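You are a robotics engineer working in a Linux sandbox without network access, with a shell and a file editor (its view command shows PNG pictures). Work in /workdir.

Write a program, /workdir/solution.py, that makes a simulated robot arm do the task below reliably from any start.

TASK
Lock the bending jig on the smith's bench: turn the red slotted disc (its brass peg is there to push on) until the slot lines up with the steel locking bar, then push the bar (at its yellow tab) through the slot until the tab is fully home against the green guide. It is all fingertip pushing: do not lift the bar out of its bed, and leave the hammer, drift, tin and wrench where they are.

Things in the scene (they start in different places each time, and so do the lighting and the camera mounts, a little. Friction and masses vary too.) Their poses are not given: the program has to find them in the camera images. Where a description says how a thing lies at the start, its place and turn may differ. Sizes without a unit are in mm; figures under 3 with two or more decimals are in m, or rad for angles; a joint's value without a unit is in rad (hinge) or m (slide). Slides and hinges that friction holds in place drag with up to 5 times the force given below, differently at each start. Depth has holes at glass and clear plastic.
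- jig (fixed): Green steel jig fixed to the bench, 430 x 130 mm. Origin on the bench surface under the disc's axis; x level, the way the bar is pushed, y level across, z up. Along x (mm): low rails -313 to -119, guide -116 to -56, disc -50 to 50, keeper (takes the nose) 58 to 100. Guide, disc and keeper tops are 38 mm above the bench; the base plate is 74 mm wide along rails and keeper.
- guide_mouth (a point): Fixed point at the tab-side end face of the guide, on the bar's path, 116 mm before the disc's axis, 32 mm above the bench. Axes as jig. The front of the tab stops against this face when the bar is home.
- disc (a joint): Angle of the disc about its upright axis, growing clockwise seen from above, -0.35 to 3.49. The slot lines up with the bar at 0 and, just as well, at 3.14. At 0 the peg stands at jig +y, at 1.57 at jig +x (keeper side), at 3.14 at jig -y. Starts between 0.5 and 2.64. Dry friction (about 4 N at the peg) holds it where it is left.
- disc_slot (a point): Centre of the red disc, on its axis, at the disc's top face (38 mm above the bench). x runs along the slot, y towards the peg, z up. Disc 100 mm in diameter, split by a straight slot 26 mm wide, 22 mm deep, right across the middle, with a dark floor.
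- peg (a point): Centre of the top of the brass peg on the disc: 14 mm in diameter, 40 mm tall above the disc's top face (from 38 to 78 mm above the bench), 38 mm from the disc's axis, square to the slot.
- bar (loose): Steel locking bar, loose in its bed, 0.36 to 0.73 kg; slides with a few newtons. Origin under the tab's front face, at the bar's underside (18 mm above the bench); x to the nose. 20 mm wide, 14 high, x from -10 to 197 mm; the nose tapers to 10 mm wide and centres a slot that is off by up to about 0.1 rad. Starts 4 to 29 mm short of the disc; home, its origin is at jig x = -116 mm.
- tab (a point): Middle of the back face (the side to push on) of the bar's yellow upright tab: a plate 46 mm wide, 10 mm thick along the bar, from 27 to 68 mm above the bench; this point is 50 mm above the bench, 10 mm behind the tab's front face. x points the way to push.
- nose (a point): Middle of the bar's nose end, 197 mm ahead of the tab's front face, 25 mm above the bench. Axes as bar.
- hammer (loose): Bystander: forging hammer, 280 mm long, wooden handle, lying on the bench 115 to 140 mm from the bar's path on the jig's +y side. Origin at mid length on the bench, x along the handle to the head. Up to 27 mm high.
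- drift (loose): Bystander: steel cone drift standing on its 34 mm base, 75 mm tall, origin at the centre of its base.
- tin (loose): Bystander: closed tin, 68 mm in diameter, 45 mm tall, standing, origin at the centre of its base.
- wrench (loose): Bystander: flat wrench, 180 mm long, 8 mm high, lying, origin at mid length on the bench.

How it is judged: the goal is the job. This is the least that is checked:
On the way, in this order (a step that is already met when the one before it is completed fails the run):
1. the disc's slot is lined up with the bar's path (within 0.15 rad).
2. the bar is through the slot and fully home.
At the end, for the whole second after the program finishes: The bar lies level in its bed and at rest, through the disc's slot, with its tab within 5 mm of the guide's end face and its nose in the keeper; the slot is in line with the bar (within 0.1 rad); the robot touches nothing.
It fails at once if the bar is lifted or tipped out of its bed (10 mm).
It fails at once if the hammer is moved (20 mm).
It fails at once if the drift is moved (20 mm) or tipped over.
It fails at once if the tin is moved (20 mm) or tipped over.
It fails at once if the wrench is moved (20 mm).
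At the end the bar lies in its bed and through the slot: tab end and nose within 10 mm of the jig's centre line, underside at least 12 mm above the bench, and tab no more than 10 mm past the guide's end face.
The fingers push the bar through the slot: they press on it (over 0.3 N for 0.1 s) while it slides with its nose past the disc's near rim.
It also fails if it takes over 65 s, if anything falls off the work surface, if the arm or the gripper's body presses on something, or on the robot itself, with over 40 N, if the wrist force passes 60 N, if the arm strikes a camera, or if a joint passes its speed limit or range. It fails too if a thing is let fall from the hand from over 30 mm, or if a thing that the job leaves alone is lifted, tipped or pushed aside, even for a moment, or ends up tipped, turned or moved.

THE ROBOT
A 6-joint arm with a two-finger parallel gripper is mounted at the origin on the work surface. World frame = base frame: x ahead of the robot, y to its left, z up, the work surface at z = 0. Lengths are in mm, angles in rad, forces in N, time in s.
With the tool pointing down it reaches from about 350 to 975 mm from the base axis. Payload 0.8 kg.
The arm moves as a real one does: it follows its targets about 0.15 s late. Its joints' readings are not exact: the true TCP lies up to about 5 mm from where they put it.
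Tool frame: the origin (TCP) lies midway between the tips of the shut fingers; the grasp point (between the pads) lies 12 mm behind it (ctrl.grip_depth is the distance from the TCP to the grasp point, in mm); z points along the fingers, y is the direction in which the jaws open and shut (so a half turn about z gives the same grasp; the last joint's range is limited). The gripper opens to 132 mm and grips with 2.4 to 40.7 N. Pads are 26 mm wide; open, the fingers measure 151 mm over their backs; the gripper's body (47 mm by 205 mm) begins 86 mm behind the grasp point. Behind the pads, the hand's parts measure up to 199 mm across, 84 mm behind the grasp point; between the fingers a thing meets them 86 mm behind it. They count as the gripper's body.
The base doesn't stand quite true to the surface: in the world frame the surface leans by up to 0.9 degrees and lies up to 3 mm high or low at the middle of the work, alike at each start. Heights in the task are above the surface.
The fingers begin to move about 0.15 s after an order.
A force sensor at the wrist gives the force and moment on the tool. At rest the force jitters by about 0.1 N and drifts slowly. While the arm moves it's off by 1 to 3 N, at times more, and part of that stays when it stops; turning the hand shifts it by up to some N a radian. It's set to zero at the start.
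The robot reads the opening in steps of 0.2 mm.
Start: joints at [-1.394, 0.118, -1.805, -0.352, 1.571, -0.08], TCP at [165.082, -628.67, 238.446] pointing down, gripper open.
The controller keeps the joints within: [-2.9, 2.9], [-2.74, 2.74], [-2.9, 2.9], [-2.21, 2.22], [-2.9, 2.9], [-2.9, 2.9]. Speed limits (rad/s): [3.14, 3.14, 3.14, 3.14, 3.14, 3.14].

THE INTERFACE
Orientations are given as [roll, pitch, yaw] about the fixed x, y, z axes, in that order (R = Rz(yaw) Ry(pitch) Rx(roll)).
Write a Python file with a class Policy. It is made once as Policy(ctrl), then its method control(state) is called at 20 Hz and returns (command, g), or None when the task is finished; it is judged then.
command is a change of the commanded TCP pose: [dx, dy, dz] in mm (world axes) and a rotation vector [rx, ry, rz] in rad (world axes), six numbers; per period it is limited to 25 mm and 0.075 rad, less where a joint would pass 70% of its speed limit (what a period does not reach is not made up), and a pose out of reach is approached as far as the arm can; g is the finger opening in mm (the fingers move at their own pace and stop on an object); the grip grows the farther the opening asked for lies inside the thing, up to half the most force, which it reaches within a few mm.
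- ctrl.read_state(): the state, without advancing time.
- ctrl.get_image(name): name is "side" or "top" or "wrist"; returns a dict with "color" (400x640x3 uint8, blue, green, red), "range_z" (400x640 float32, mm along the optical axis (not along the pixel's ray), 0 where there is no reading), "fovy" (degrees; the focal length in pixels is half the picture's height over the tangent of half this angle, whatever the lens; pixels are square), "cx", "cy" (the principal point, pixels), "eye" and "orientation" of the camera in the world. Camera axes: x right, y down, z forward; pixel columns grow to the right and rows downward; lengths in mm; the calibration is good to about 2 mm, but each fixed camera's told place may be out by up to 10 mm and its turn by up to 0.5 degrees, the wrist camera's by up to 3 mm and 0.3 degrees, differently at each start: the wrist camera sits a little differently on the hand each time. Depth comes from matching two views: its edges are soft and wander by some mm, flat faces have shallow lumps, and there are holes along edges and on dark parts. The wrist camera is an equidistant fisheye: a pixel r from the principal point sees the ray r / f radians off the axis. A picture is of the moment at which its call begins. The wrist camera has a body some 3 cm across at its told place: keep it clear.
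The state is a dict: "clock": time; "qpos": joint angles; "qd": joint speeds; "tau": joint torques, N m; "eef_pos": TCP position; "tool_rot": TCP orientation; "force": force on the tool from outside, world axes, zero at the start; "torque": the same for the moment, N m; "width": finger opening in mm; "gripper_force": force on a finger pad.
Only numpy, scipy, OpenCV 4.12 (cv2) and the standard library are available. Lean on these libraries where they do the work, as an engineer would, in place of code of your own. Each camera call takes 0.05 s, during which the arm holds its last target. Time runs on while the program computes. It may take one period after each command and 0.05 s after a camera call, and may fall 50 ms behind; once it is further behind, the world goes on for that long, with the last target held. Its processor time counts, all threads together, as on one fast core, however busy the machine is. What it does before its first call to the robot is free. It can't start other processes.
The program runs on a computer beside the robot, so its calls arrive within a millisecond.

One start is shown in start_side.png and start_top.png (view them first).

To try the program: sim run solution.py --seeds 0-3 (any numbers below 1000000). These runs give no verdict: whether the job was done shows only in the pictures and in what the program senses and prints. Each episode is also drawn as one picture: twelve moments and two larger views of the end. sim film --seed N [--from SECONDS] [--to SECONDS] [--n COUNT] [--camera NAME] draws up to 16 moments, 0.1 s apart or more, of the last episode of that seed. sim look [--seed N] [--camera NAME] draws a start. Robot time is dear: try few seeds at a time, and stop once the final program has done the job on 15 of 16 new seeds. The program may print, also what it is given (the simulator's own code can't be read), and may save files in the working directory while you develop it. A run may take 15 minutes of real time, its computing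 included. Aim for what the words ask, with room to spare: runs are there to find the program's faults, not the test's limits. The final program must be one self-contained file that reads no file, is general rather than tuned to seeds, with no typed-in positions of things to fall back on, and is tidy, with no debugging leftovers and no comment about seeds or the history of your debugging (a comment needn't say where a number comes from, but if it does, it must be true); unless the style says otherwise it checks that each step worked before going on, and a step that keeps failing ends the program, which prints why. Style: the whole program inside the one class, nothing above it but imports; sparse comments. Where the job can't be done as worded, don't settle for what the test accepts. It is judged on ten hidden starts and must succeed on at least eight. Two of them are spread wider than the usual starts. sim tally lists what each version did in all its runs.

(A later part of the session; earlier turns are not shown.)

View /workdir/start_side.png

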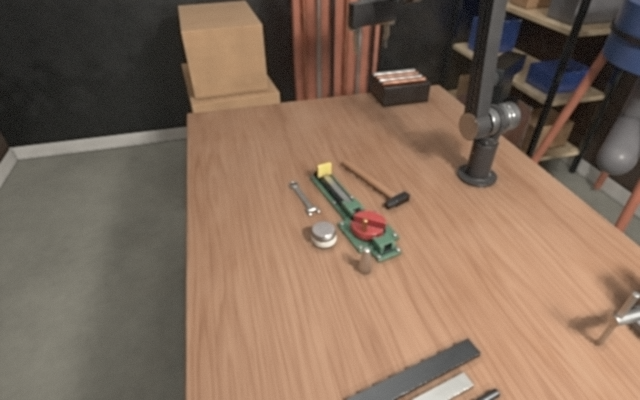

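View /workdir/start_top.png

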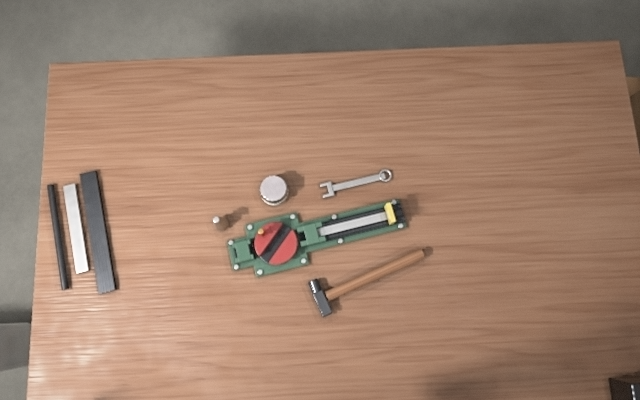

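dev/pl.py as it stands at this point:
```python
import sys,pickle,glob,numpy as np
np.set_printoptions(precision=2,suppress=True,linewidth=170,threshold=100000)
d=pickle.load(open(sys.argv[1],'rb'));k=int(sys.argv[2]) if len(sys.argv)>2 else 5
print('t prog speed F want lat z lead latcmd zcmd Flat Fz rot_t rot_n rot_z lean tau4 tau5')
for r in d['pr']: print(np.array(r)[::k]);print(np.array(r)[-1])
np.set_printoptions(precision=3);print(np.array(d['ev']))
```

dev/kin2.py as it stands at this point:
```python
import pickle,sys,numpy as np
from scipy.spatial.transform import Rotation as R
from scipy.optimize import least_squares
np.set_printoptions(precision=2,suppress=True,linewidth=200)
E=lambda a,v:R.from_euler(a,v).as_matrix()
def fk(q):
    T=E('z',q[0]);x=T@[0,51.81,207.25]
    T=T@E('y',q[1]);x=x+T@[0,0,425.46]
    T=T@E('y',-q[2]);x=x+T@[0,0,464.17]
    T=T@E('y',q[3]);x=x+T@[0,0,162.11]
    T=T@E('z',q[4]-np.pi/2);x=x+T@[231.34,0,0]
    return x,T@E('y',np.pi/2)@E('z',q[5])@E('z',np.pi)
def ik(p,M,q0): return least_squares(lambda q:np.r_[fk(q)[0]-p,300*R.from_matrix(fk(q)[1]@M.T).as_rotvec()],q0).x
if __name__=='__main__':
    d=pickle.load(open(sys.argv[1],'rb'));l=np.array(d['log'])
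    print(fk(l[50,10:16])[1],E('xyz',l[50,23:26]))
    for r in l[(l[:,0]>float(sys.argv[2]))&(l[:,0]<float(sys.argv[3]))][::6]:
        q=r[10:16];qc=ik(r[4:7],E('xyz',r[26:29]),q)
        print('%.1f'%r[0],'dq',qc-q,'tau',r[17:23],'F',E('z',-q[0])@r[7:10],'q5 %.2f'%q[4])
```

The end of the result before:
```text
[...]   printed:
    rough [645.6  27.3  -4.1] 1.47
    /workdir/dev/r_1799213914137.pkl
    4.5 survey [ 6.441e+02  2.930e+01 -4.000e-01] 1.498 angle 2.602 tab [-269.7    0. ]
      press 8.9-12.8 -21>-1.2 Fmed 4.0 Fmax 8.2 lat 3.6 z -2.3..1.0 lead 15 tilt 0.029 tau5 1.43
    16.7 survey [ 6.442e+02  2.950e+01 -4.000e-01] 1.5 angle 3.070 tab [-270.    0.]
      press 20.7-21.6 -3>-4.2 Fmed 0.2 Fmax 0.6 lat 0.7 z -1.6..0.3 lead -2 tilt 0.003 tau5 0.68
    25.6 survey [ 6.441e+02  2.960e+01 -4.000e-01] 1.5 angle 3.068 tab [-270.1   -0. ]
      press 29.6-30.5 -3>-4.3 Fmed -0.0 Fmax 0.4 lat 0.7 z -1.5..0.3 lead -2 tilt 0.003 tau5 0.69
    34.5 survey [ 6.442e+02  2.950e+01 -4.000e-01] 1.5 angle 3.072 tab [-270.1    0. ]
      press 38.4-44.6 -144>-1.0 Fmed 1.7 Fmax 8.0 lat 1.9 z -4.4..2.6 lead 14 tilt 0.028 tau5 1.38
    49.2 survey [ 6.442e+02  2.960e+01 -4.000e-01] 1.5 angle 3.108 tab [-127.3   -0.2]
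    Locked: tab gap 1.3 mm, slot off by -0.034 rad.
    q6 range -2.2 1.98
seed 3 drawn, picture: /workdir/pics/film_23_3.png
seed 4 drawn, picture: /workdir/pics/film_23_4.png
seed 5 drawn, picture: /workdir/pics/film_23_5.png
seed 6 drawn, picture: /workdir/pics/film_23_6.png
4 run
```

```bash
cd /workdir; python3 dev/pl.py dev/r_1799213913153.pkl 3; python3 dev/kin2.py dev/r_1799213913153.pkl 12.5 15; python3 - <<'E'
import pickle,numpy as np
np.set_printoptions(precision=3,suppress=True,linewidth=190,threshold=100000)
l=np.array(pickle.load(open('dev/r_1799213913153.pkl','rb'))['log']);print(l[-14:,[0,1,2,3,7,8,9,13,14,15,20,21,22,29,30,31]])
np.set_printoptions(precision=2)
for n in ('913230','914137'):
    d=pickle.load(open('dev/r_1799213%s.pkl'%n,'rb'));print(np.array(d['pr'][0])[::3]);print(np.array(d['ev']).round(3).tolist())
E
sim film --seed 3 --from 12.6 --to 14.1 --n 12 --camera wrist
```

```text
t prog speed F want lat z lead latcmd zcmd Flat Fz rot_t rot_n rot_z lean tau4 tau5
[[  8.87 -39.8    0.     0.    14.     0.73   0.36 -14.     0.     0.08   0.     0.     0.    -0.    -0.     0.65  -1.96  -0.41]
 [  9.02 -39.5    2.22   0.22  14.     0.59  -0.02 -11.9   -0.17   0.02   0.33   0.09   0.    -0.    -0.     0.65  -1.92  -0.39]
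 [  9.17 -37.78   9.68   0.23  14.    -0.78  -1.83  -9.8   -0.2    0.15   0.19   0.44  -0.    -0.     0.     0.65  -1.97  -0.4 ]
 [  9.32 -36.03  11.9   -0.28  14.    -1.57  -3.37  -7.7    0.05   0.69   0.24  -0.01  -0.    -0.     0.     0.65  -1.98  -0.41]
 [  9.47 -34.08  11.39  -0.16  14.    -0.56  -1.83  -5.6    0.38   1.41   0.19   0.46  -0.    -0.     0.     0.65  -1.96  -0.41]
 [  9.62 -32.17  13.1   -0.11  14.     0.52   0.42  -3.5    0.39   1.61   0.05   0.31  -0.    -0.     0.     0.65  -1.98  -0.41]
 [  9.77 -29.89  14.76   0.21  14.     0.86   1.29  -1.4    0.25   1.43   0.17   0.51  -0.    -0.    -0.     0.65  -1.98  -0.38]
 [  9.92 -27.46  16.37   0.19  14.     1.15   1.47   0.7   -0.13   1.12   0.17   0.36  -0.    -0.     0.     0.65  -1.95  -0.41]
 [ 10.07 -25.71  10.05   2.13  14.     1.64   1.4    2.02  -0.7    0.79   0.17   0.1   -0.    -0.     0.01   0.66  -1.57  -0.6 ]
 [ 10.22 -26.17  -1.49  -0.09  14.    -2.48   1.04   4.6   -0.86   0.42   0.14   0.31  -0.    -0.04   0.08   0.65  -1.99  -0.41]
 [ 10.37 -26.08  -0.67   1.33  14.    -4.97  -0.62   6.53   0.32   0.49  -1.92  -0.24  -0.    -0.03   0.07   0.65  -1.88  -0.89]
 [ 10.52 -25.28   3.     3.2   14.    -4.29  -0.67   7.78   1.5    0.61  -2.16   0.22  -0.    -0.02   0.05   0.66  -1.67  -1.21]
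 [ 10.67 -24.49   3.93   5.37  14.    -3.82  -0.92   9.1    2.05   0.35  -2.78   0.55  -0.01   0.     0.03   0.67  -1.49  -1.47]
 [ 10.82 -24.28   1.87   7.05  14.    -3.75  -1.    10.99   2.17  -0.23  -3.12   1.35  -0.01   0.01   0.02   0.68  -1.26  -1.6 ]
 [ 10.97 -24.12   1.12   8.14  14.    -3.76  -1.05  12.95   2.19  -0.85  -3.15   1.64  -0.01   0.02   0.01   0.68  -1.03  -1.74]
 [ 11.12 -24.03   0.72   9.42  14.    -3.75  -1.09  14.96   2.21  -1.54  -2.94   1.99  -0.01   0.02   0.01   0.68  -0.77  -1.87]
 [ 11.27 -23.91   0.83  10.31  14.    -3.71  -1.16  16.95   2.23  -2.3   -3.19   2.55  -0.01   0.03   0.01   0.68  -0.54  -1.99]
 [ 11.42 -23.87   0.43  11.25  14.    -3.65  -1.24  19.01   2.2   -3.03  -3.29   3.49  -0.01   0.04   0.01   0.68  -0.38  -2.12]
 [ 11.57 -23.84   0.22  11.8   14.    -3.55  -1.35  21.08   2.03  -3.62  -4.39   4.54  -0.01   0.04   0.01   0.68  -0.41  -2.23]
 [ 11.72 -23.79   0.35  12.54  14.    -3.47  -1.46  23.15   1.64  -3.99  -4.82   5.2   -0.     0.05   0.     0.68  -0.36  -2.31]
 [ 11.87 -23.73   0.45  13.94  14.    -3.56  -1.35  25.19   1.22  -4.46  -3.55   4.5   -0.     0.06   0.     0.68  -0.05  -2.42]
 [ 12.02 -23.68   0.43  15.24  14.    -3.58  -1.34  27.24   1.09  -5.31  -3.2    4.73  -0.     0.06   0.     0.68   0.16  -2.53]
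 [ 12.17 -23.63   0.32  16.35  14.    -3.56  -1.39  29.3    1.01  -6.23  -3.12   5.5    0.     0.07   0.     0.68   0.38  -2.61]
 [ 12.32 -23.6    0.22  17.59  14.    -3.54  -1.45  31.36   0.89  -7.07  -3.44   6.38   0.     0.07   0.     0.69   0.52  -2.63]
 [ 12.47 -23.25   2.47  18.08  14.    -3.5   -1.53  33.13   0.53  -7.88  -3.53   7.26   0.     0.08  -0.01   0.69   0.6   -2.65]
 [ 12.62 -22.13   6.25  18.37  14.    -3.5   -1.71  34.11   0.39  -8.37  -3.77   9.37   0.     0.1   -0.03   0.7    0.53  -2.67]
 [ 12.77 -21.62   3.37  17.85  14.    -3.38  -1.95  35.7    0.44  -8.13  -5.43  11.99  -0.     0.1   -0.03   0.71   0.36  -2.65]
 [ 12.92 -21.63   0.59  18.6   14.    -3.45  -1.86  37.82  -0.28  -7.36  -4.79  11.35  -0.01   0.11  -0.02   0.71   0.43  -2.65]
 [ 13.07 -20.14   9.7   18.64  14.    -3.69  -1.78  38.4   -1.48  -7.16  -3.04   9.66  -0.     0.13  -0.05   0.73   0.56  -2.67]
 [ 13.22 -17.62  15.18  18.12  14.    -3.53  -2.11  37.99  -1.4   -7.01  -5.01  13.33  -0.     0.15  -0.09   0.76   0.26  -2.65]
 [ 13.42 -14.93  13.33  19.17  14.    -3.5   -3.09  37.41  -2.1   -5.53  -6.38  15.54   0.     0.15  -0.1    0.78  -0.01  -2.65]
 [ 13.62  -8.71  32.83  20.03  14.    -3.67  -3.19  32.88  -5.63  -3.93  -5.79  14.59   0.02   0.15  -0.18   0.83  -0.34  -2.67]
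 [ 13.82   1.36  46.72  18.32   0.    -5.36  -4.04  22.98  -9.96  -2.66  -0.19   9.3    0.02   0.1   -0.35   0.85  -1.    -2.67]]
[13.82  1.36 46.72 18.32  0.   -5.36 -4.04 22.98 -9.96 -2.66 -0.19  9.3   0.02  0.1  -0.35  0.85 -1.   -2.67]
[[13.217  0.464  0.552]
 [13.467  0.434  0.47 ]
 [13.717  0.187  0.199]]
[[ 0.98 -0.22  0.02]
 [-0.22 -0.98 -0.01]
 [ 0.02  0.   -1.  ]] [[ 0.98 -0.22  0.02]
 [-0.22 -0.98 -0.01]
 [ 0.02  0.   -1.  ]]
12.5 dq [-0.02  0.01 -0.03  0.02 -0.08 -0.02] tau [-12.7  -14.81  -0.83   0.57  -2.67  -0.09] F [ 8.75 15.71  7.45] q5 1.12
12.8 dq [-0.02  0.   -0.04  0.02 -0.11 -0.02] tau [ -7.21 -12.14  -1.29   0.34  -2.67  -0.13] F [ 6.17 17.16 11.84] q5 1.12
13.1 dq [-0.01  0.01 -0.04  0.   -0.15 -0.04] tau [ -8.28 -13.26  -1.26   0.49  -2.65  -0.07] F [ 7.54 16.59  9.37] q5 1.11
13.5 dq [-0.    0.   -0.06 -0.03 -0.18 -0.08] tau [ -7.96 -10.19  -1.13  -0.1   -2.67  -0.2 ] F [ 3.54 19.75 15.09] q5 1.05
13.9 dq [-0.    0.01 -0.01 -0.   -0.08 -0.02] tau [ -6.63 -14.36   2.23  -1.14  -2.64  -0.12] F [ 0.17 17.25  7.99] q5 0.90
[[ 13.317 556.287  22.042  52.193   1.466  18.645  14.107  -0.32    1.079   2.294   0.076  -2.65   -0.173   1.798   0.345  -0.883]
 [ 13.367 555.798  21.29   52.077   0.922  19.075  15.378  -0.326   1.07    2.283  -0.028  -2.663  -0.163   1.718   0.599  -1.018]
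 [ 13.417 555.331  20.815  51.746   0.492  19.626  15.079  -0.336   1.059   2.269  -0.006  -2.653  -0.137   1.726   0.558  -0.982]
 [ 13.467 554.793  20.049  51.646   0.503  20.06   15.095  -0.346   1.045   2.254  -0.1    -2.666  -0.196   1.665   0.673  -1.061]
 [ 13.567 552.968  17.293  51.395  -1.668  20.951  14.261  -0.369   1.012   2.224  -0.145  -2.681  -0.162   1.63    0.758  -1.103]
 [ 13.617 551.581  14.598  51.242  -2.049  20.177  14.127  -0.378   0.992   2.21   -0.34   -2.666  -0.173   1.586   0.862  -1.183]
 [ 13.667 549.881  12.161  49.951  -1.407  19.259  12.832  -0.389   0.977   2.193  -0.438  -2.644  -0.141   1.654   0.703  -1.055]
 [ 13.717 548.58    9.378  49.885  -1.817  19.553  11.509  -0.4     0.956   2.175  -0.467  -2.657  -0.178   1.716   0.549  -0.97 ]
 [ 13.817 546.67    3.428  49.856  -1.67   17.701   8.839  -0.426   0.914   2.14   -1.     -2.672  -0.106   1.77    0.49   -0.894]
 [ 13.867 546.192   0.936  49.871  -2.77   17.031   7.992  -0.437   0.899   2.126  -1.144  -2.639  -0.115   1.759   0.502  -0.897]
 [ 13.917 545.649  -0.628  49.65   -1.862  16.315   6.417  -0.443   0.888   2.117  -1.305  -2.5    -0.105   1.698   0.401  -0.761]
 [ 13.967 545.337  -0.698  49.732  -1.565  14.175   4.175  -0.444   0.882   2.114  -1.325  -2.42   -0.114   1.717   0.246  -0.616]
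 [ 14.017 545.241  -0.534  49.983  -1.253  12.528   3.141  -0.443   0.877   2.114  -0.491  -2.338   0.05    1.673   0.153  -0.506]
 [ 14.067 544.701  -0.792  50.613  -1.466  10.452  -2.977  -0.438   0.868   2.115  -0.588  -2.03    0.089   1.481  -0.097  -0.211]]
[[  9.08 -36.7    0.     0.    14.     0.6    0.34 -14.    -0.     0.05   0.     0.     0.    -0.    -0.     0.56  -2.    -0.32]
 [  9.23 -36.38   2.33   0.1   14.     0.38  -0.12 -11.9   -0.13  -0.01   0.04   0.07   0.    -0.     0.     0.56  -1.97  -0.33]
 [  9.38 -34.44  10.77   0.3   14.    -0.95  -2.24  -9.8   -0.12   0.17  -0.15  -0.19  -0.    -0.     0.     0.56  -2.04  -0.33]
 [  9.53 -32.61  12.19   0.08  14.    -2.04  -4.05  -7.7    0.17   0.82   0.16  -0.58  -0.    -0.01   0.     0.56  -2.01  -0.36]
 [  9.68 -30.97   9.74   0.02  14.    -0.85  -2.    -5.6    0.62   1.67   0.33   0.43  -0.    -0.     0.     0.56  -2.    -0.34]
 [  9.83 -29.19  12.19   0.01  14.     0.48   0.61  -3.5    0.68   1.88  -0.     0.27  -0.    -0.     0.     0.56  -2.02  -0.36]
 [  9.98 -26.86  14.67   0.23  14.     0.99   1.49  -1.4    0.53   1.66   0.19  -0.02  -0.    -0.     0.     0.56  -2.    -0.35]
 [ 10.13 -24.45  16.07   0.54  14.     1.24   1.62   0.7    0.15   1.31   0.2    0.11   0.    -0.     0.     0.56  -2.01  -0.34]
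 [ 10.28 -22.04  15.07  -1.01  14.     2.09   1.5    1.6   -0.38   0.95   0.05  -1.1   -0.     0.    -0.     0.58  -1.31  -0.47]
 [ 10.43 -22.07   5.17   1.6   14.     0.55   1.79   3.75  -0.74   0.52   0.47  -1.15   0.    -0.03   0.06   0.58  -0.5   -0.3 ]
 [ 10.58 -21.77   9.     2.17  14.    -5.23  -0.62   5.51  -0.04   0.22  -0.77   1.18  -0.01  -0.03   0.07   0.58  -1.32  -0.62]
 [ 10.73 -21.78   2.63   3.64  14.    -4.92  -0.08   7.55   1.2    0.2   -0.94   0.37  -0.    -0.03   0.07   0.58  -1.42  -0.83]
 [ 10.88 -21.63   1.16   6.11  14.    -4.78  -0.17   9.45   2.11  -0.29  -2.73   0.85  -0.01  -0.01   0.05   0.59  -1.02  -1.39]
 [ 11.03 -21.58   0.48   7.39  14.    -4.7   -0.19  11.49   2.57  -1.    -3.1    1.71  -0.01  -0.01   0.05   0.59  -0.79  -1.52]
 [ 11.18 -21.54   0.28   8.57  14.    -4.7   -0.2   13.53   2.94  -1.79  -2.81   1.63  -0.01  -0.     0.05   0.59  -0.54  -1.65]
 [ 11.33 -21.49   0.19   9.23  14.    -4.67  -0.28  15.57   3.3   -2.68  -3.07   2.64  -0.01   0.01   0.05   0.59  -0.42  -1.76]
 [ 11.48 -21.5   -0.1    9.54  14.    -4.6   -0.35  17.67   3.5   -3.32  -4.12   3.71  -0.01   0.01   0.05   0.59  -0.4   -1.85]
 [ 11.63 -21.49   0.08  10.26  14.    -4.58  -0.43  19.76   3.51  -3.76  -4.61   4.43  -0.01   0.02   0.05   0.59  -0.41  -1.96]
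 [ 11.78 -21.41   0.58  11.16  14.    -4.63  -0.37  21.79   3.44  -4.2   -4.15   3.9   -0.01   0.02   0.04   0.59  -0.09  -2.04]
 [ 11.93 -21.38   0.33  12.72  14.    -4.68  -0.33  23.87   3.53  -4.99  -3.45   3.83  -0.01   0.03   0.04   0.59   0.18  -2.13]
 [ 12.08 -21.32   0.59  14.11  14.    -4.66  -0.34  25.9    3.73  -6.    -3.48   4.13  -0.01   0.04   0.04   0.59   0.4   -2.24]
 [ 12.23 -20.55   4.41  14.22  14.    -4.65  -0.46  27.3    3.53  -6.92  -3.9    6.13  -0.     0.05   0.02   0.6    0.37  -2.33]
 [ 12.38 -19.54   6.48  14.19  14.    -4.64  -0.53  28.44   3.17  -7.4   -4.09   7.36  -0.     0.07  -0.     0.62   0.33  -2.36]
 [ 12.53 -18.06   9.59  14.57  14.    -4.59  -0.72  29.08   2.95  -7.58  -5.13   8.74  -0.     0.08  -0.03   0.64   0.22  -2.54]
 [ 12.73 -15.25  13.1   14.76  14.    -4.45  -1.05  28.39   2.18  -7.14  -6.8   11.77  -0.01   0.1   -0.06   0.67  -0.09  -2.65]
 [ 12.88 -13.32  13.22  15.45  14.    -4.49  -1.29  28.54   1.69  -6.08  -7.89  11.02  -0.     0.1   -0.06   0.7   -0.26  -2.67]
 [ 13.08  -8.16  25.89  16.41  13.03  -4.52  -1.24  25.49  -0.8   -5.21  -6.49  11.09   0.     0.11  -0.12   0.76  -0.45  -2.65]]
[[12.633, 0.437, 0.489], [12.883, 0.387, 0.405], [13.133, 0.209, 0.211]]
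[[  8.93 -33.36   0.     0.    14.    -0.43   0.28 -14.    -0.     0.1    0.     0.    -0.    -0.    -0.     0.78  -2.68  -0.33]
 [  9.08 -33.2    1.16   0.13  14.    -0.4    0.06 -11.9    0.1    0.05   0.23   0.17   0.     0.    -0.     0.78  -2.71  -0.37]
 [  9.23 -31.8    7.92  -0.43  14.    -0.97  -0.55  -9.8    0.23   0.09  -0.26  -0.1   -0.     0.    -0.     0.78  -2.71  -0.36]
 [  9.38 -30.12  10.58  -0.35  14.    -1.54  -1.15  -7.7    0.49   0.26   0.1   -0.39  -0.     0.    -0.     0.78  -2.72  -0.33]
 [  9.53 -28.42  11.24  -0.07  14.    -2.11  -1.74  -5.6    0.88   0.57  -0.17   0.34  -0.     0.    -0.     0.78  -2.71  -0.36]
 [  9.68 -26.61  12.02   0.09  14.    -2.42  -2.27  -3.5    1.4    1.    -0.08  -0.28  -0.01   0.    -0.     0.78  -2.77  -0.36]
 [  9.83 -23.79  17.36   0.01  14.    -0.29  -0.    -1.4    1.8    1.35  -0.14   0.17  -0.     0.    -0.     0.78  -2.69  -0.35]
 [  9.98 -21.62  15.02   0.05  14.     1.     0.79   0.76   1.98   1.28  -0.24  -0.47   0.    -0.    -0.01   0.78  -1.29  -0.63]
 [ 10.13 -19.23  16.83   0.01  14.     1.05   0.77   1.59   1.73   1.08   0.15   0.46   0.     0.    -0.     0.79  -1.29  -0.65]
 [ 10.28 -19.5    0.03  -0.18  14.     2.01   0.49   4.     1.57   0.93  -0.17   0.02  -0.    -0.01  -0.05   0.79  -1.29  -0.66]
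 [ 10.43 -20.66  -5.6   -0.1   14.     3.63   0.84   7.08   0.8    0.76  -0.08  -0.19   0.    -0.03  -0.09   0.78  -1.25  -0.67]
 [ 10.58 -18.44  10.66   1.64  14.     2.16  -0.36   7.04  -0.04   0.64   0.25   0.04   0.    -0.01  -0.04   0.79  -1.5   -0.82]
 [ 10.73 -17.92   5.6    5.43  14.     2.1   -0.56   8.58  -0.65   0.65  -1.72   2.53   0.    -0.    -0.04   0.8   -1.09  -1.15]
 [ 10.88 -17.1    6.64   6.06  14.     2.01  -0.58   9.86  -1.41   0.43  -1.38   4.06   0.     0.01  -0.02   0.8   -1.81  -1.2 ]
 [ 11.08 -16.04   5.51   7.46  14.     2.08  -0.64  10.89  -2.01   0.31   0.28   1.89   0.01   0.02   0.01   0.81  -0.94  -1.37]
 [ 11.28 -14.63   5.89   7.11  14.     2.09  -0.63  11.59  -2.49   0.18  -0.42   3.72   0.01   0.02   0.03   0.82  -0.84  -1.38]
 [ 11.48 -12.83   8.56   6.54  14.     1.93  -0.49  11.92  -2.9    0.02   1.13   3.07   0.     0.02   0.05   0.83  -0.78  -1.38]
 [ 11.63 -11.65   9.08   5.69  14.     1.9   -0.49  12.81  -3.02  -0.21   0.55   4.87   0.     0.02   0.04   0.84  -0.73  -1.34]
 [ 11.83 -10.18   6.91   7.37  14.     1.85  -0.65  13.41  -3.15  -0.07   2.41   2.94   0.     0.02   0.04   0.84  -0.56  -1.37]
 [ 12.03  -8.44   8.11   7.72  11.93   1.78  -0.53  13.71  -2.96  -0.34   2.47   2.36   0.     0.02   0.04   0.85  -0.47  -1.41]
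 [ 12.23  -7.1    7.02   7.84  10.13   1.77  -0.42  14.11  -2.63  -0.84   3.12   1.66   0.     0.03   0.03   0.85  -0.44  -1.36]
 [ 12.38  -6.15   6.76   7.72   8.75   1.73  -0.32  14.61  -2.12  -1.66   3.53   1.41   0.     0.03   0.03   0.85  -0.43  -1.16]
 [ 12.58  -3.95   9.61   7.46   5.89   1.83  -0.34  13.58  -1.45  -2.5    3.02   1.44   0.     0.02   0.06   0.85  -0.38  -1.03]
 [ 12.78  -1.62  11.54   7.04   4.     2.01  -0.18  12.02  -0.98  -3.27   1.71   1.8    0.     0.01   0.08   0.85  -0.39  -0.91]]
[[10.883, 2.692, 2.664], [11.133, 2.712, 2.706], [11.383, 2.757, 2.761], [11.633, 2.814, 2.818], [11.883, 2.866, 2.864], [12.133, 2.916, 2.918], [12.383, 2.962, 2.966], [12.633, 3.036, 3.048], [21.642, 3.031, 3.141], [30.542, 3.028, 3.138]]
picture: /workdir/pics/part_2_3.png
```

View /workdir/pics/part_2_3.png

View /workdir/pics/film_23_3.png

```bash
cd /workdir; python3 - <<'E'
import pickle,numpy as np
np.set_printoptions(precision=3,suppress=True,linewidth=190,threshold=100000)
for n,t in (('913230',13.0),('762726',17.5),('913156',14.7)):
    d=pickle.load(open('dev/r_1799213%s.pkl'%n,'rb'));l=np.array(d['log']);l=l[(l[:,0]>t)&(l[:,0]<t+1.3)]
    print(np.c_[l[:,0],(l[:,1:4]-d['o'])@d['a'],l[:,7:10]@d['a'],l[:,[13,14,15,16,20,21,22]]])
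E
```

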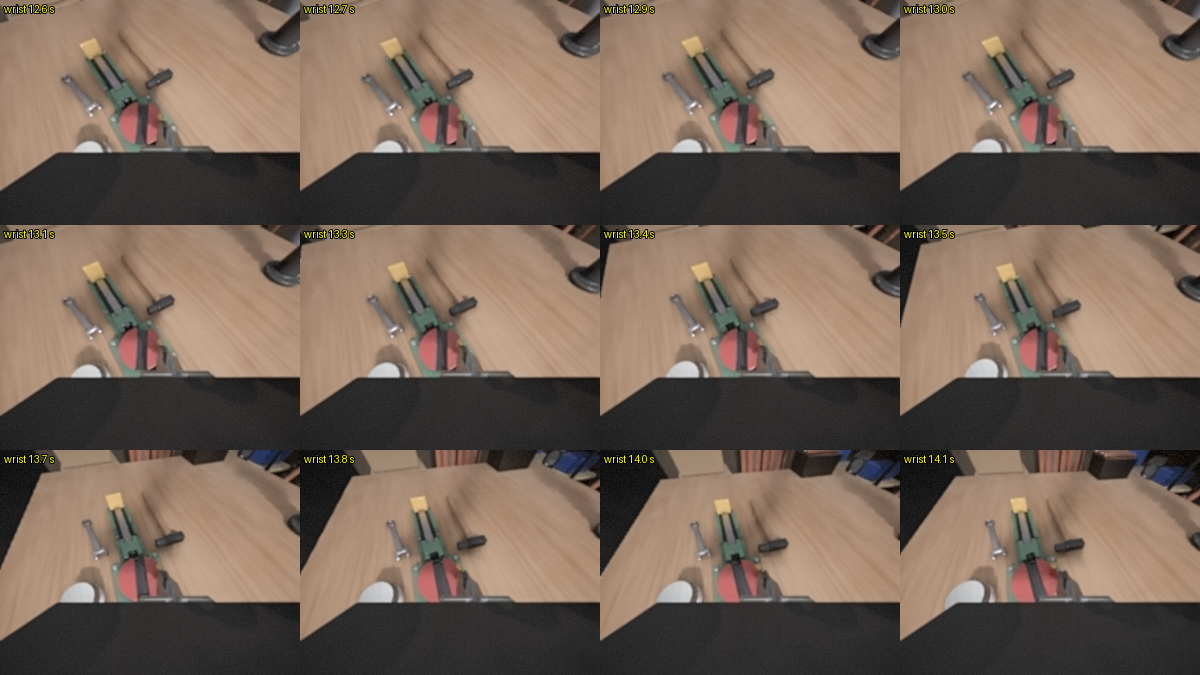

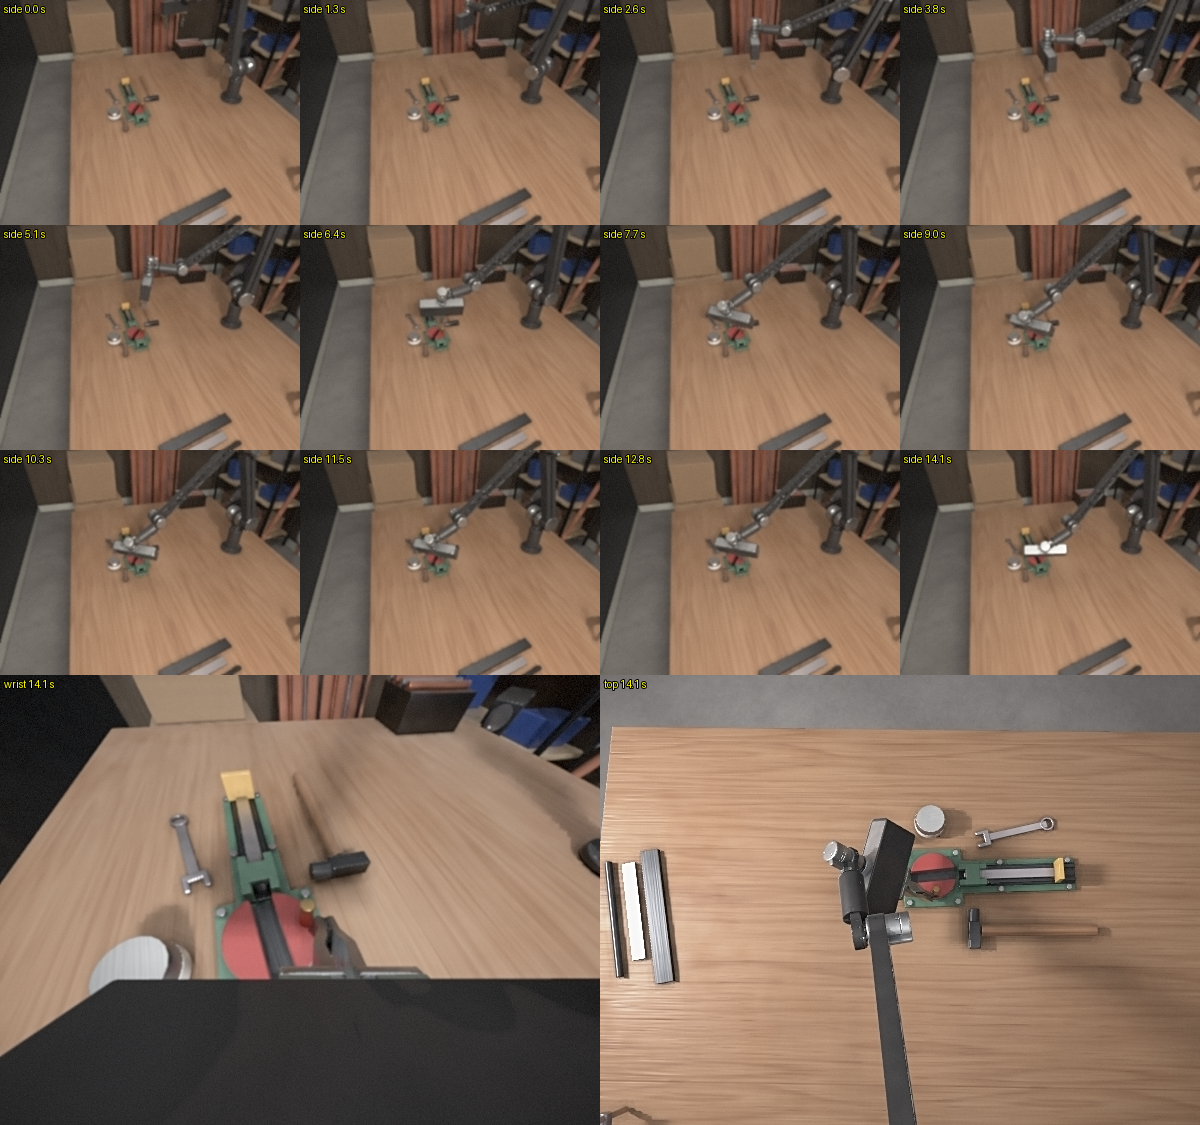

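```text
[[13.033 24.762 35.796 56.792 17.644  2.341 10.815 -0.232  1.102  2.366  0.476 -0.458 -2.658 -0.197]
 [13.083 22.97  36.808 56.727 18.001  1.538 10.29  -0.233  1.086  2.354  0.476 -0.454 -2.651 -0.198]
 [13.133 20.735 37.876 56.5   18.024  2.944 10.01  -0.236  1.066  2.341  0.476 -0.711 -2.498 -0.212]
 [13.233 17.072 39.353 56.143 16.417  4.5   10.056 -0.246  1.031  2.316  0.476 -1.155 -2.278 -0.192]
 [13.283 15.85  39.739 56.052 16.196  4.719 10.386 -0.251  1.02   2.307  0.476 -1.274 -2.262 -0.181]
 [13.333 14.98  40.048 56.01  15.695  4.642 10.197 -0.254  1.009  2.3    0.476 -1.421 -2.151 -0.19 ]
 [13.383 14.861 40.22  56.074 13.75   4.157  7.903 -0.253  1.002  2.297  0.476 -1.11  -2.072 -0.183]
 [13.433 14.876 40.269 56.187 12.63   3.07   6.518 -0.253  0.998  2.296  0.476 -0.46  -2.015 -0.142]
 [13.483 15.396 40.49  55.968 13.016  1.362  3.042 -0.252  0.995  2.292  0.476 -0.253 -1.918  0.019]
 [13.533 15.118 40.61  55.583  8.4   -1.757  0.528 -0.248  0.988  2.289  0.476 -0.047 -1.7    0.075]
 [13.583 15.63  40.833 55.183  9.619 -0.501 -0.778 -0.242  0.986  2.289  0.476 -0.262 -1.578  0.07 ]
 [13.633 15.676 40.349 55.357  7.126 -1.099 -0.964 -0.236  0.98   2.292  0.476 -0.336 -1.448  0.096]
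 [13.683 15.399 40.299 55.419  1.89  -0.707 -2.426 -0.227  0.974  2.303  0.476 -0.755 -1.205  0.079]
 [13.733 16.232 40.104 54.972  4.251 -0.729 -3.04  -0.222  0.973  2.306  0.476 -0.758 -1.115  0.087]
 [13.783 15.878 39.414 55.015  2.209  0.401 -1.472 -0.214  0.966  2.315  0.476 -0.969 -0.939  0.063]
 [13.833 16.493 37.154 55.813  0.957 -0.551 -1.591 -0.21   0.957  2.316  0.476 -0.913 -0.648  0.068]
 [13.883 18.047 33.807 57.493  0.888 -0.998 -0.775 -0.206  0.952  2.319  0.476 -0.755 -0.292  0.064]
 [13.933 20.686 31.403 58.406  1.164 -1.729 -0.759 -0.201  0.955  2.323  0.476 -0.723 -0.227  0.104]
 [13.983 23.083 29.953 58.608  1.07  -1.385 -1.253 -0.196  0.959  2.326  0.476 -0.762 -0.208  0.097]
 [14.033 25.148 29.286 58.287  1.22  -0.95  -1.427 -0.191  0.963  2.329  0.476 -0.79  -0.227  0.082]
 [14.083 26.845 29.054 57.902  1.056 -0.554 -1.723 -0.189  0.965  2.331  0.476 -0.791 -0.235  0.076]
 [14.133 28.275 28.96  57.647  1.19  -0.491 -1.276 -0.187  0.966  2.332  0.476 -0.776 -0.234  0.086]
 [14.183 29.692 29.095 57.382  1.556 -0.527 -1.011 -0.186  0.968  2.333  0.476 -0.807 -0.256  0.056]
 [14.233 30.957 29.215 57.277  1.261 -1.28  -1.083 -0.186  0.969  2.333  0.476 -0.785 -0.221  0.064]
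 [14.283 32.123 29.456 57.119  1.113 -1.19  -1.655 -0.185  0.97   2.334  0.476 -0.812 -0.254  0.084]]
[[ 17.55   10.695 -42.6    56.592  22.549 -10.943   5.384  -0.758   0.914   1.846   0.476   2.032  -2.642   0.19 ]
 [ 17.6    10.042 -42.753  56.589  22.268 -10.721   5.891  -0.752   0.913   1.852   0.476   2.037  -2.666   0.184]
 [ 17.65    9.405 -42.905  56.579  21.897 -10.563   5.722  -0.746   0.912   1.858   0.476   2.081  -2.662   0.186]
 [ 17.7     8.885 -43.005  56.572  21.863 -11.071   5.322  -0.738   0.91    1.866   0.476   1.996  -2.508   0.197]
 [ 17.75    8.619 -43.145  56.515  21.484  -9.605   6.385  -0.727   0.908   1.875   0.476   1.826  -2.366   0.177]
 [ 17.8     8.437 -43.199  56.516  20.017  -8.892   5.402  -0.715   0.904   1.884   0.476   1.542  -2.162   0.16 ]
 [ 17.85    8.539 -43.072  56.527  17.493  -9.681   3.994  -0.702   0.896   1.893   0.476   1.294  -2.007   0.177]
 [ 17.9     8.595 -42.977  56.546  15.202 -10.235   2.655  -0.69    0.888   1.903   0.476   1.224  -1.814   0.197]
 [ 17.95    8.729 -42.685  56.574  12.68  -11.548   1.247  -0.68    0.878   1.911   0.476   1.359  -1.628   0.203]
 [ 18.      8.987 -42.293  56.478  10.028 -10.558   0.78   -0.666   0.868   1.921   0.476   0.944  -1.455   0.201]
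 [ 18.05    9.376 -41.754  56.303   8.005  -8.164   1.297  -0.65    0.86    1.931   0.476   0.348  -1.215   0.183]
 [ 18.1     9.493 -40.865  56.085   5.71   -7.927   1.271  -0.634   0.848   1.941   0.476   0.232  -0.845   0.141]
 [ 18.15    9.743 -39.971  55.993   3.21   -5.643   1.342  -0.614   0.838   1.951   0.476  -0.068  -0.491   0.122]
 [ 18.2    11.533 -37.213  53.112   2.333  -1.519   2.045  -0.597   0.842   1.963   0.476  -0.735  -0.489   0.084]
 [ 18.25   13.192 -33.849  49.523   1.246  -0.113   1.006  -0.581   0.842   1.973   0.476  -1.148  -0.664   0.068]
 [ 18.3    15.3   -33.075  48.062   1.677   0.38   -0.371  -0.569   0.841   1.984   0.476  -1.256  -0.726   0.055]
 [ 18.35   17.216 -35.939  49.895   1.225  -0.212   0.692  -0.56    0.835   1.993   0.476  -1.124  -0.619   0.068]
 [ 18.4    19.697 -39.384  52.178   0.84   -1.041   0.86   -0.554   0.833   2.      0.476  -0.923  -0.592   0.085]
 [ 18.45   21.762 -41.205  53.467   1.752  -0.15    1.254  -0.548   0.831   2.005   0.476  -0.901  -0.581   0.083]
 [ 18.5    23.399 -41.266  53.326   1.529   0.145   1.148  -0.544   0.831   2.008   0.476  -0.978  -0.604   0.088]
 [ 18.55   24.462 -40.867  52.965   1.457   0.302   0.884  -0.541   0.831   2.009   0.476  -1.074  -0.628   0.076]
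 [ 18.6    25.098 -40.811  52.869   1.748   0.291   0.521  -0.54    0.831   2.01    0.476  -1.046  -0.664   0.076]
 [ 18.65   24.44  -41.256  53.451   1.292  -0.018   0.465  -0.54    0.828   2.011   0.476  -1.045  -0.62    0.057]
 [ 18.7    23.907 -41.597  53.884   1.139  -0.162   0.89   -0.539   0.827   2.011   0.476  -1.008  -0.602   0.067]
 [ 18.75   23.334 -41.543  54.035   1.095  -0.064   1.213  -0.537   0.826   2.011   0.476  -0.987  -0.609   0.083]]
[[ 14.725  13.149 -41.273  52.558   8.794  -2.158   0.72   -0.243   0.932   2.245   0.476   0.307  -0.703   0.114]
 [ 14.775  12.708 -41.338  52.532   9.535  -0.424  -0.231  -0.24    0.935   2.25    0.476   0.243  -0.746   0.113]
 [ 14.825  11.764 -41.657  52.828   5.085  -4.335   2.46   -0.235   0.937   2.255   0.476   0.244  -0.617   0.094]
 [ 14.875  11.798 -41.41   52.559   9.927  -1.525  -1.802  -0.232   0.942   2.259   0.476   0.266  -0.66    0.111]
 [ 14.925  10.969 -41.551  52.939   7.868  -2.684  -1.506  -0.225   0.939   2.262   0.476   0.236  -0.57    0.116]
 [ 14.975  10.636 -41.617  53.      6.914  -3.437  -1.207  -0.219   0.938   2.266   0.476   0.253  -0.501   0.092]
 [ 15.025  10.632 -41.567  53.047   5.828  -3.358  -2.008  -0.213   0.939   2.269   0.476   0.096  -0.49    0.068]
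 [ 15.075  10.91  -41.545  52.87    7.037  -1.47   -1.67   -0.209   0.942   2.271   0.476   0.097  -0.534   0.12 ]
 [ 15.125  11.01  -41.539  52.836   7.154  -2.414  -1.456  -0.205   0.942   2.272   0.476   0.085  -0.469   0.197]
 [ 15.175  10.745 -41.542  53.208   2.96   -2.399  -3.171  -0.196   0.938   2.28    0.476  -0.378  -0.332   0.066]
 [ 15.225  11.584 -40.981  53.016   3.987  -2.513  -0.362  -0.192   0.94    2.28    0.476  -0.133  -0.31    0.124]
 [ 15.275  11.672 -40.278  53.109   1.46   -1.469  -0.009  -0.184   0.938   2.288   0.476  -0.496  -0.2     0.06 ]
 [ 15.325  12.92  -38.514  52.711   0.76    0.021  -0.226  -0.176   0.944   2.291   0.476  -0.863  -0.262   0.08 ]
 [ 15.375  14.208 -37.402  52.132   0.687   0.054  -0.025  -0.171   0.946   2.294   0.476  -0.892  -0.237   0.106]
 [ 15.425  16.033 -36.63   52.008   1.154   0.633   0.052  -0.167   0.95    2.297   0.476  -0.887  -0.292   0.09 ]
 [ 15.475  18.044 -37.068  52.967   1.018   0.537   0.014  -0.163   0.95    2.3     0.476  -0.847  -0.234   0.071]
 [ 15.525  20.419 -37.463  54.057   0.667   0.362   0.167  -0.159   0.953   2.302   0.476  -0.8    -0.252   0.083]
 [ 15.575  22.417 -37.818  55.029   0.911   0.247   0.281  -0.157   0.953   2.304   0.476  -0.787  -0.213   0.091]
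 [ 15.625  24.15  -37.483  55.471   0.896   0.693   0.19   -0.154   0.955   2.306   0.476  -0.777  -0.227   0.07 ]
 [ 15.675  25.468 -36.859  55.51    0.765   0.315   0.369  -0.153   0.956   2.307   0.476  -0.811  -0.254   0.087]
 [ 15.725  26.517 -36.113  55.284   0.664   0.342   0.197  -0.152   0.957   2.307   0.476  -0.844  -0.24    0.065]
 [ 15.775  27.235 -35.685  55.226   0.86    0.229   0.14   -0.152   0.957   2.308   0.476  -0.825  -0.242   0.088]
 [ 15.825  27.799 -35.461  55.316   0.971   0.514  -0.051  -0.151   0.957   2.308   0.476  -0.843  -0.246   0.077]
 [ 15.875  28.186 -35.306  55.421   0.858   0.179   0.268  -0.151   0.957   2.308   0.476  -0.812  -0.249   0.094]
 [ 15.925  28.414 -35.068  55.6     0.775   0.096   0.145  -0.149   0.957   2.308   0.476  -0.822  -0.236   0.068]
 [ 15.975  28.369 -34.562  55.738   0.972   0.402   0.037  -0.145   0.958   2.308   0.476  -0.806  -0.229   0.048]]
```

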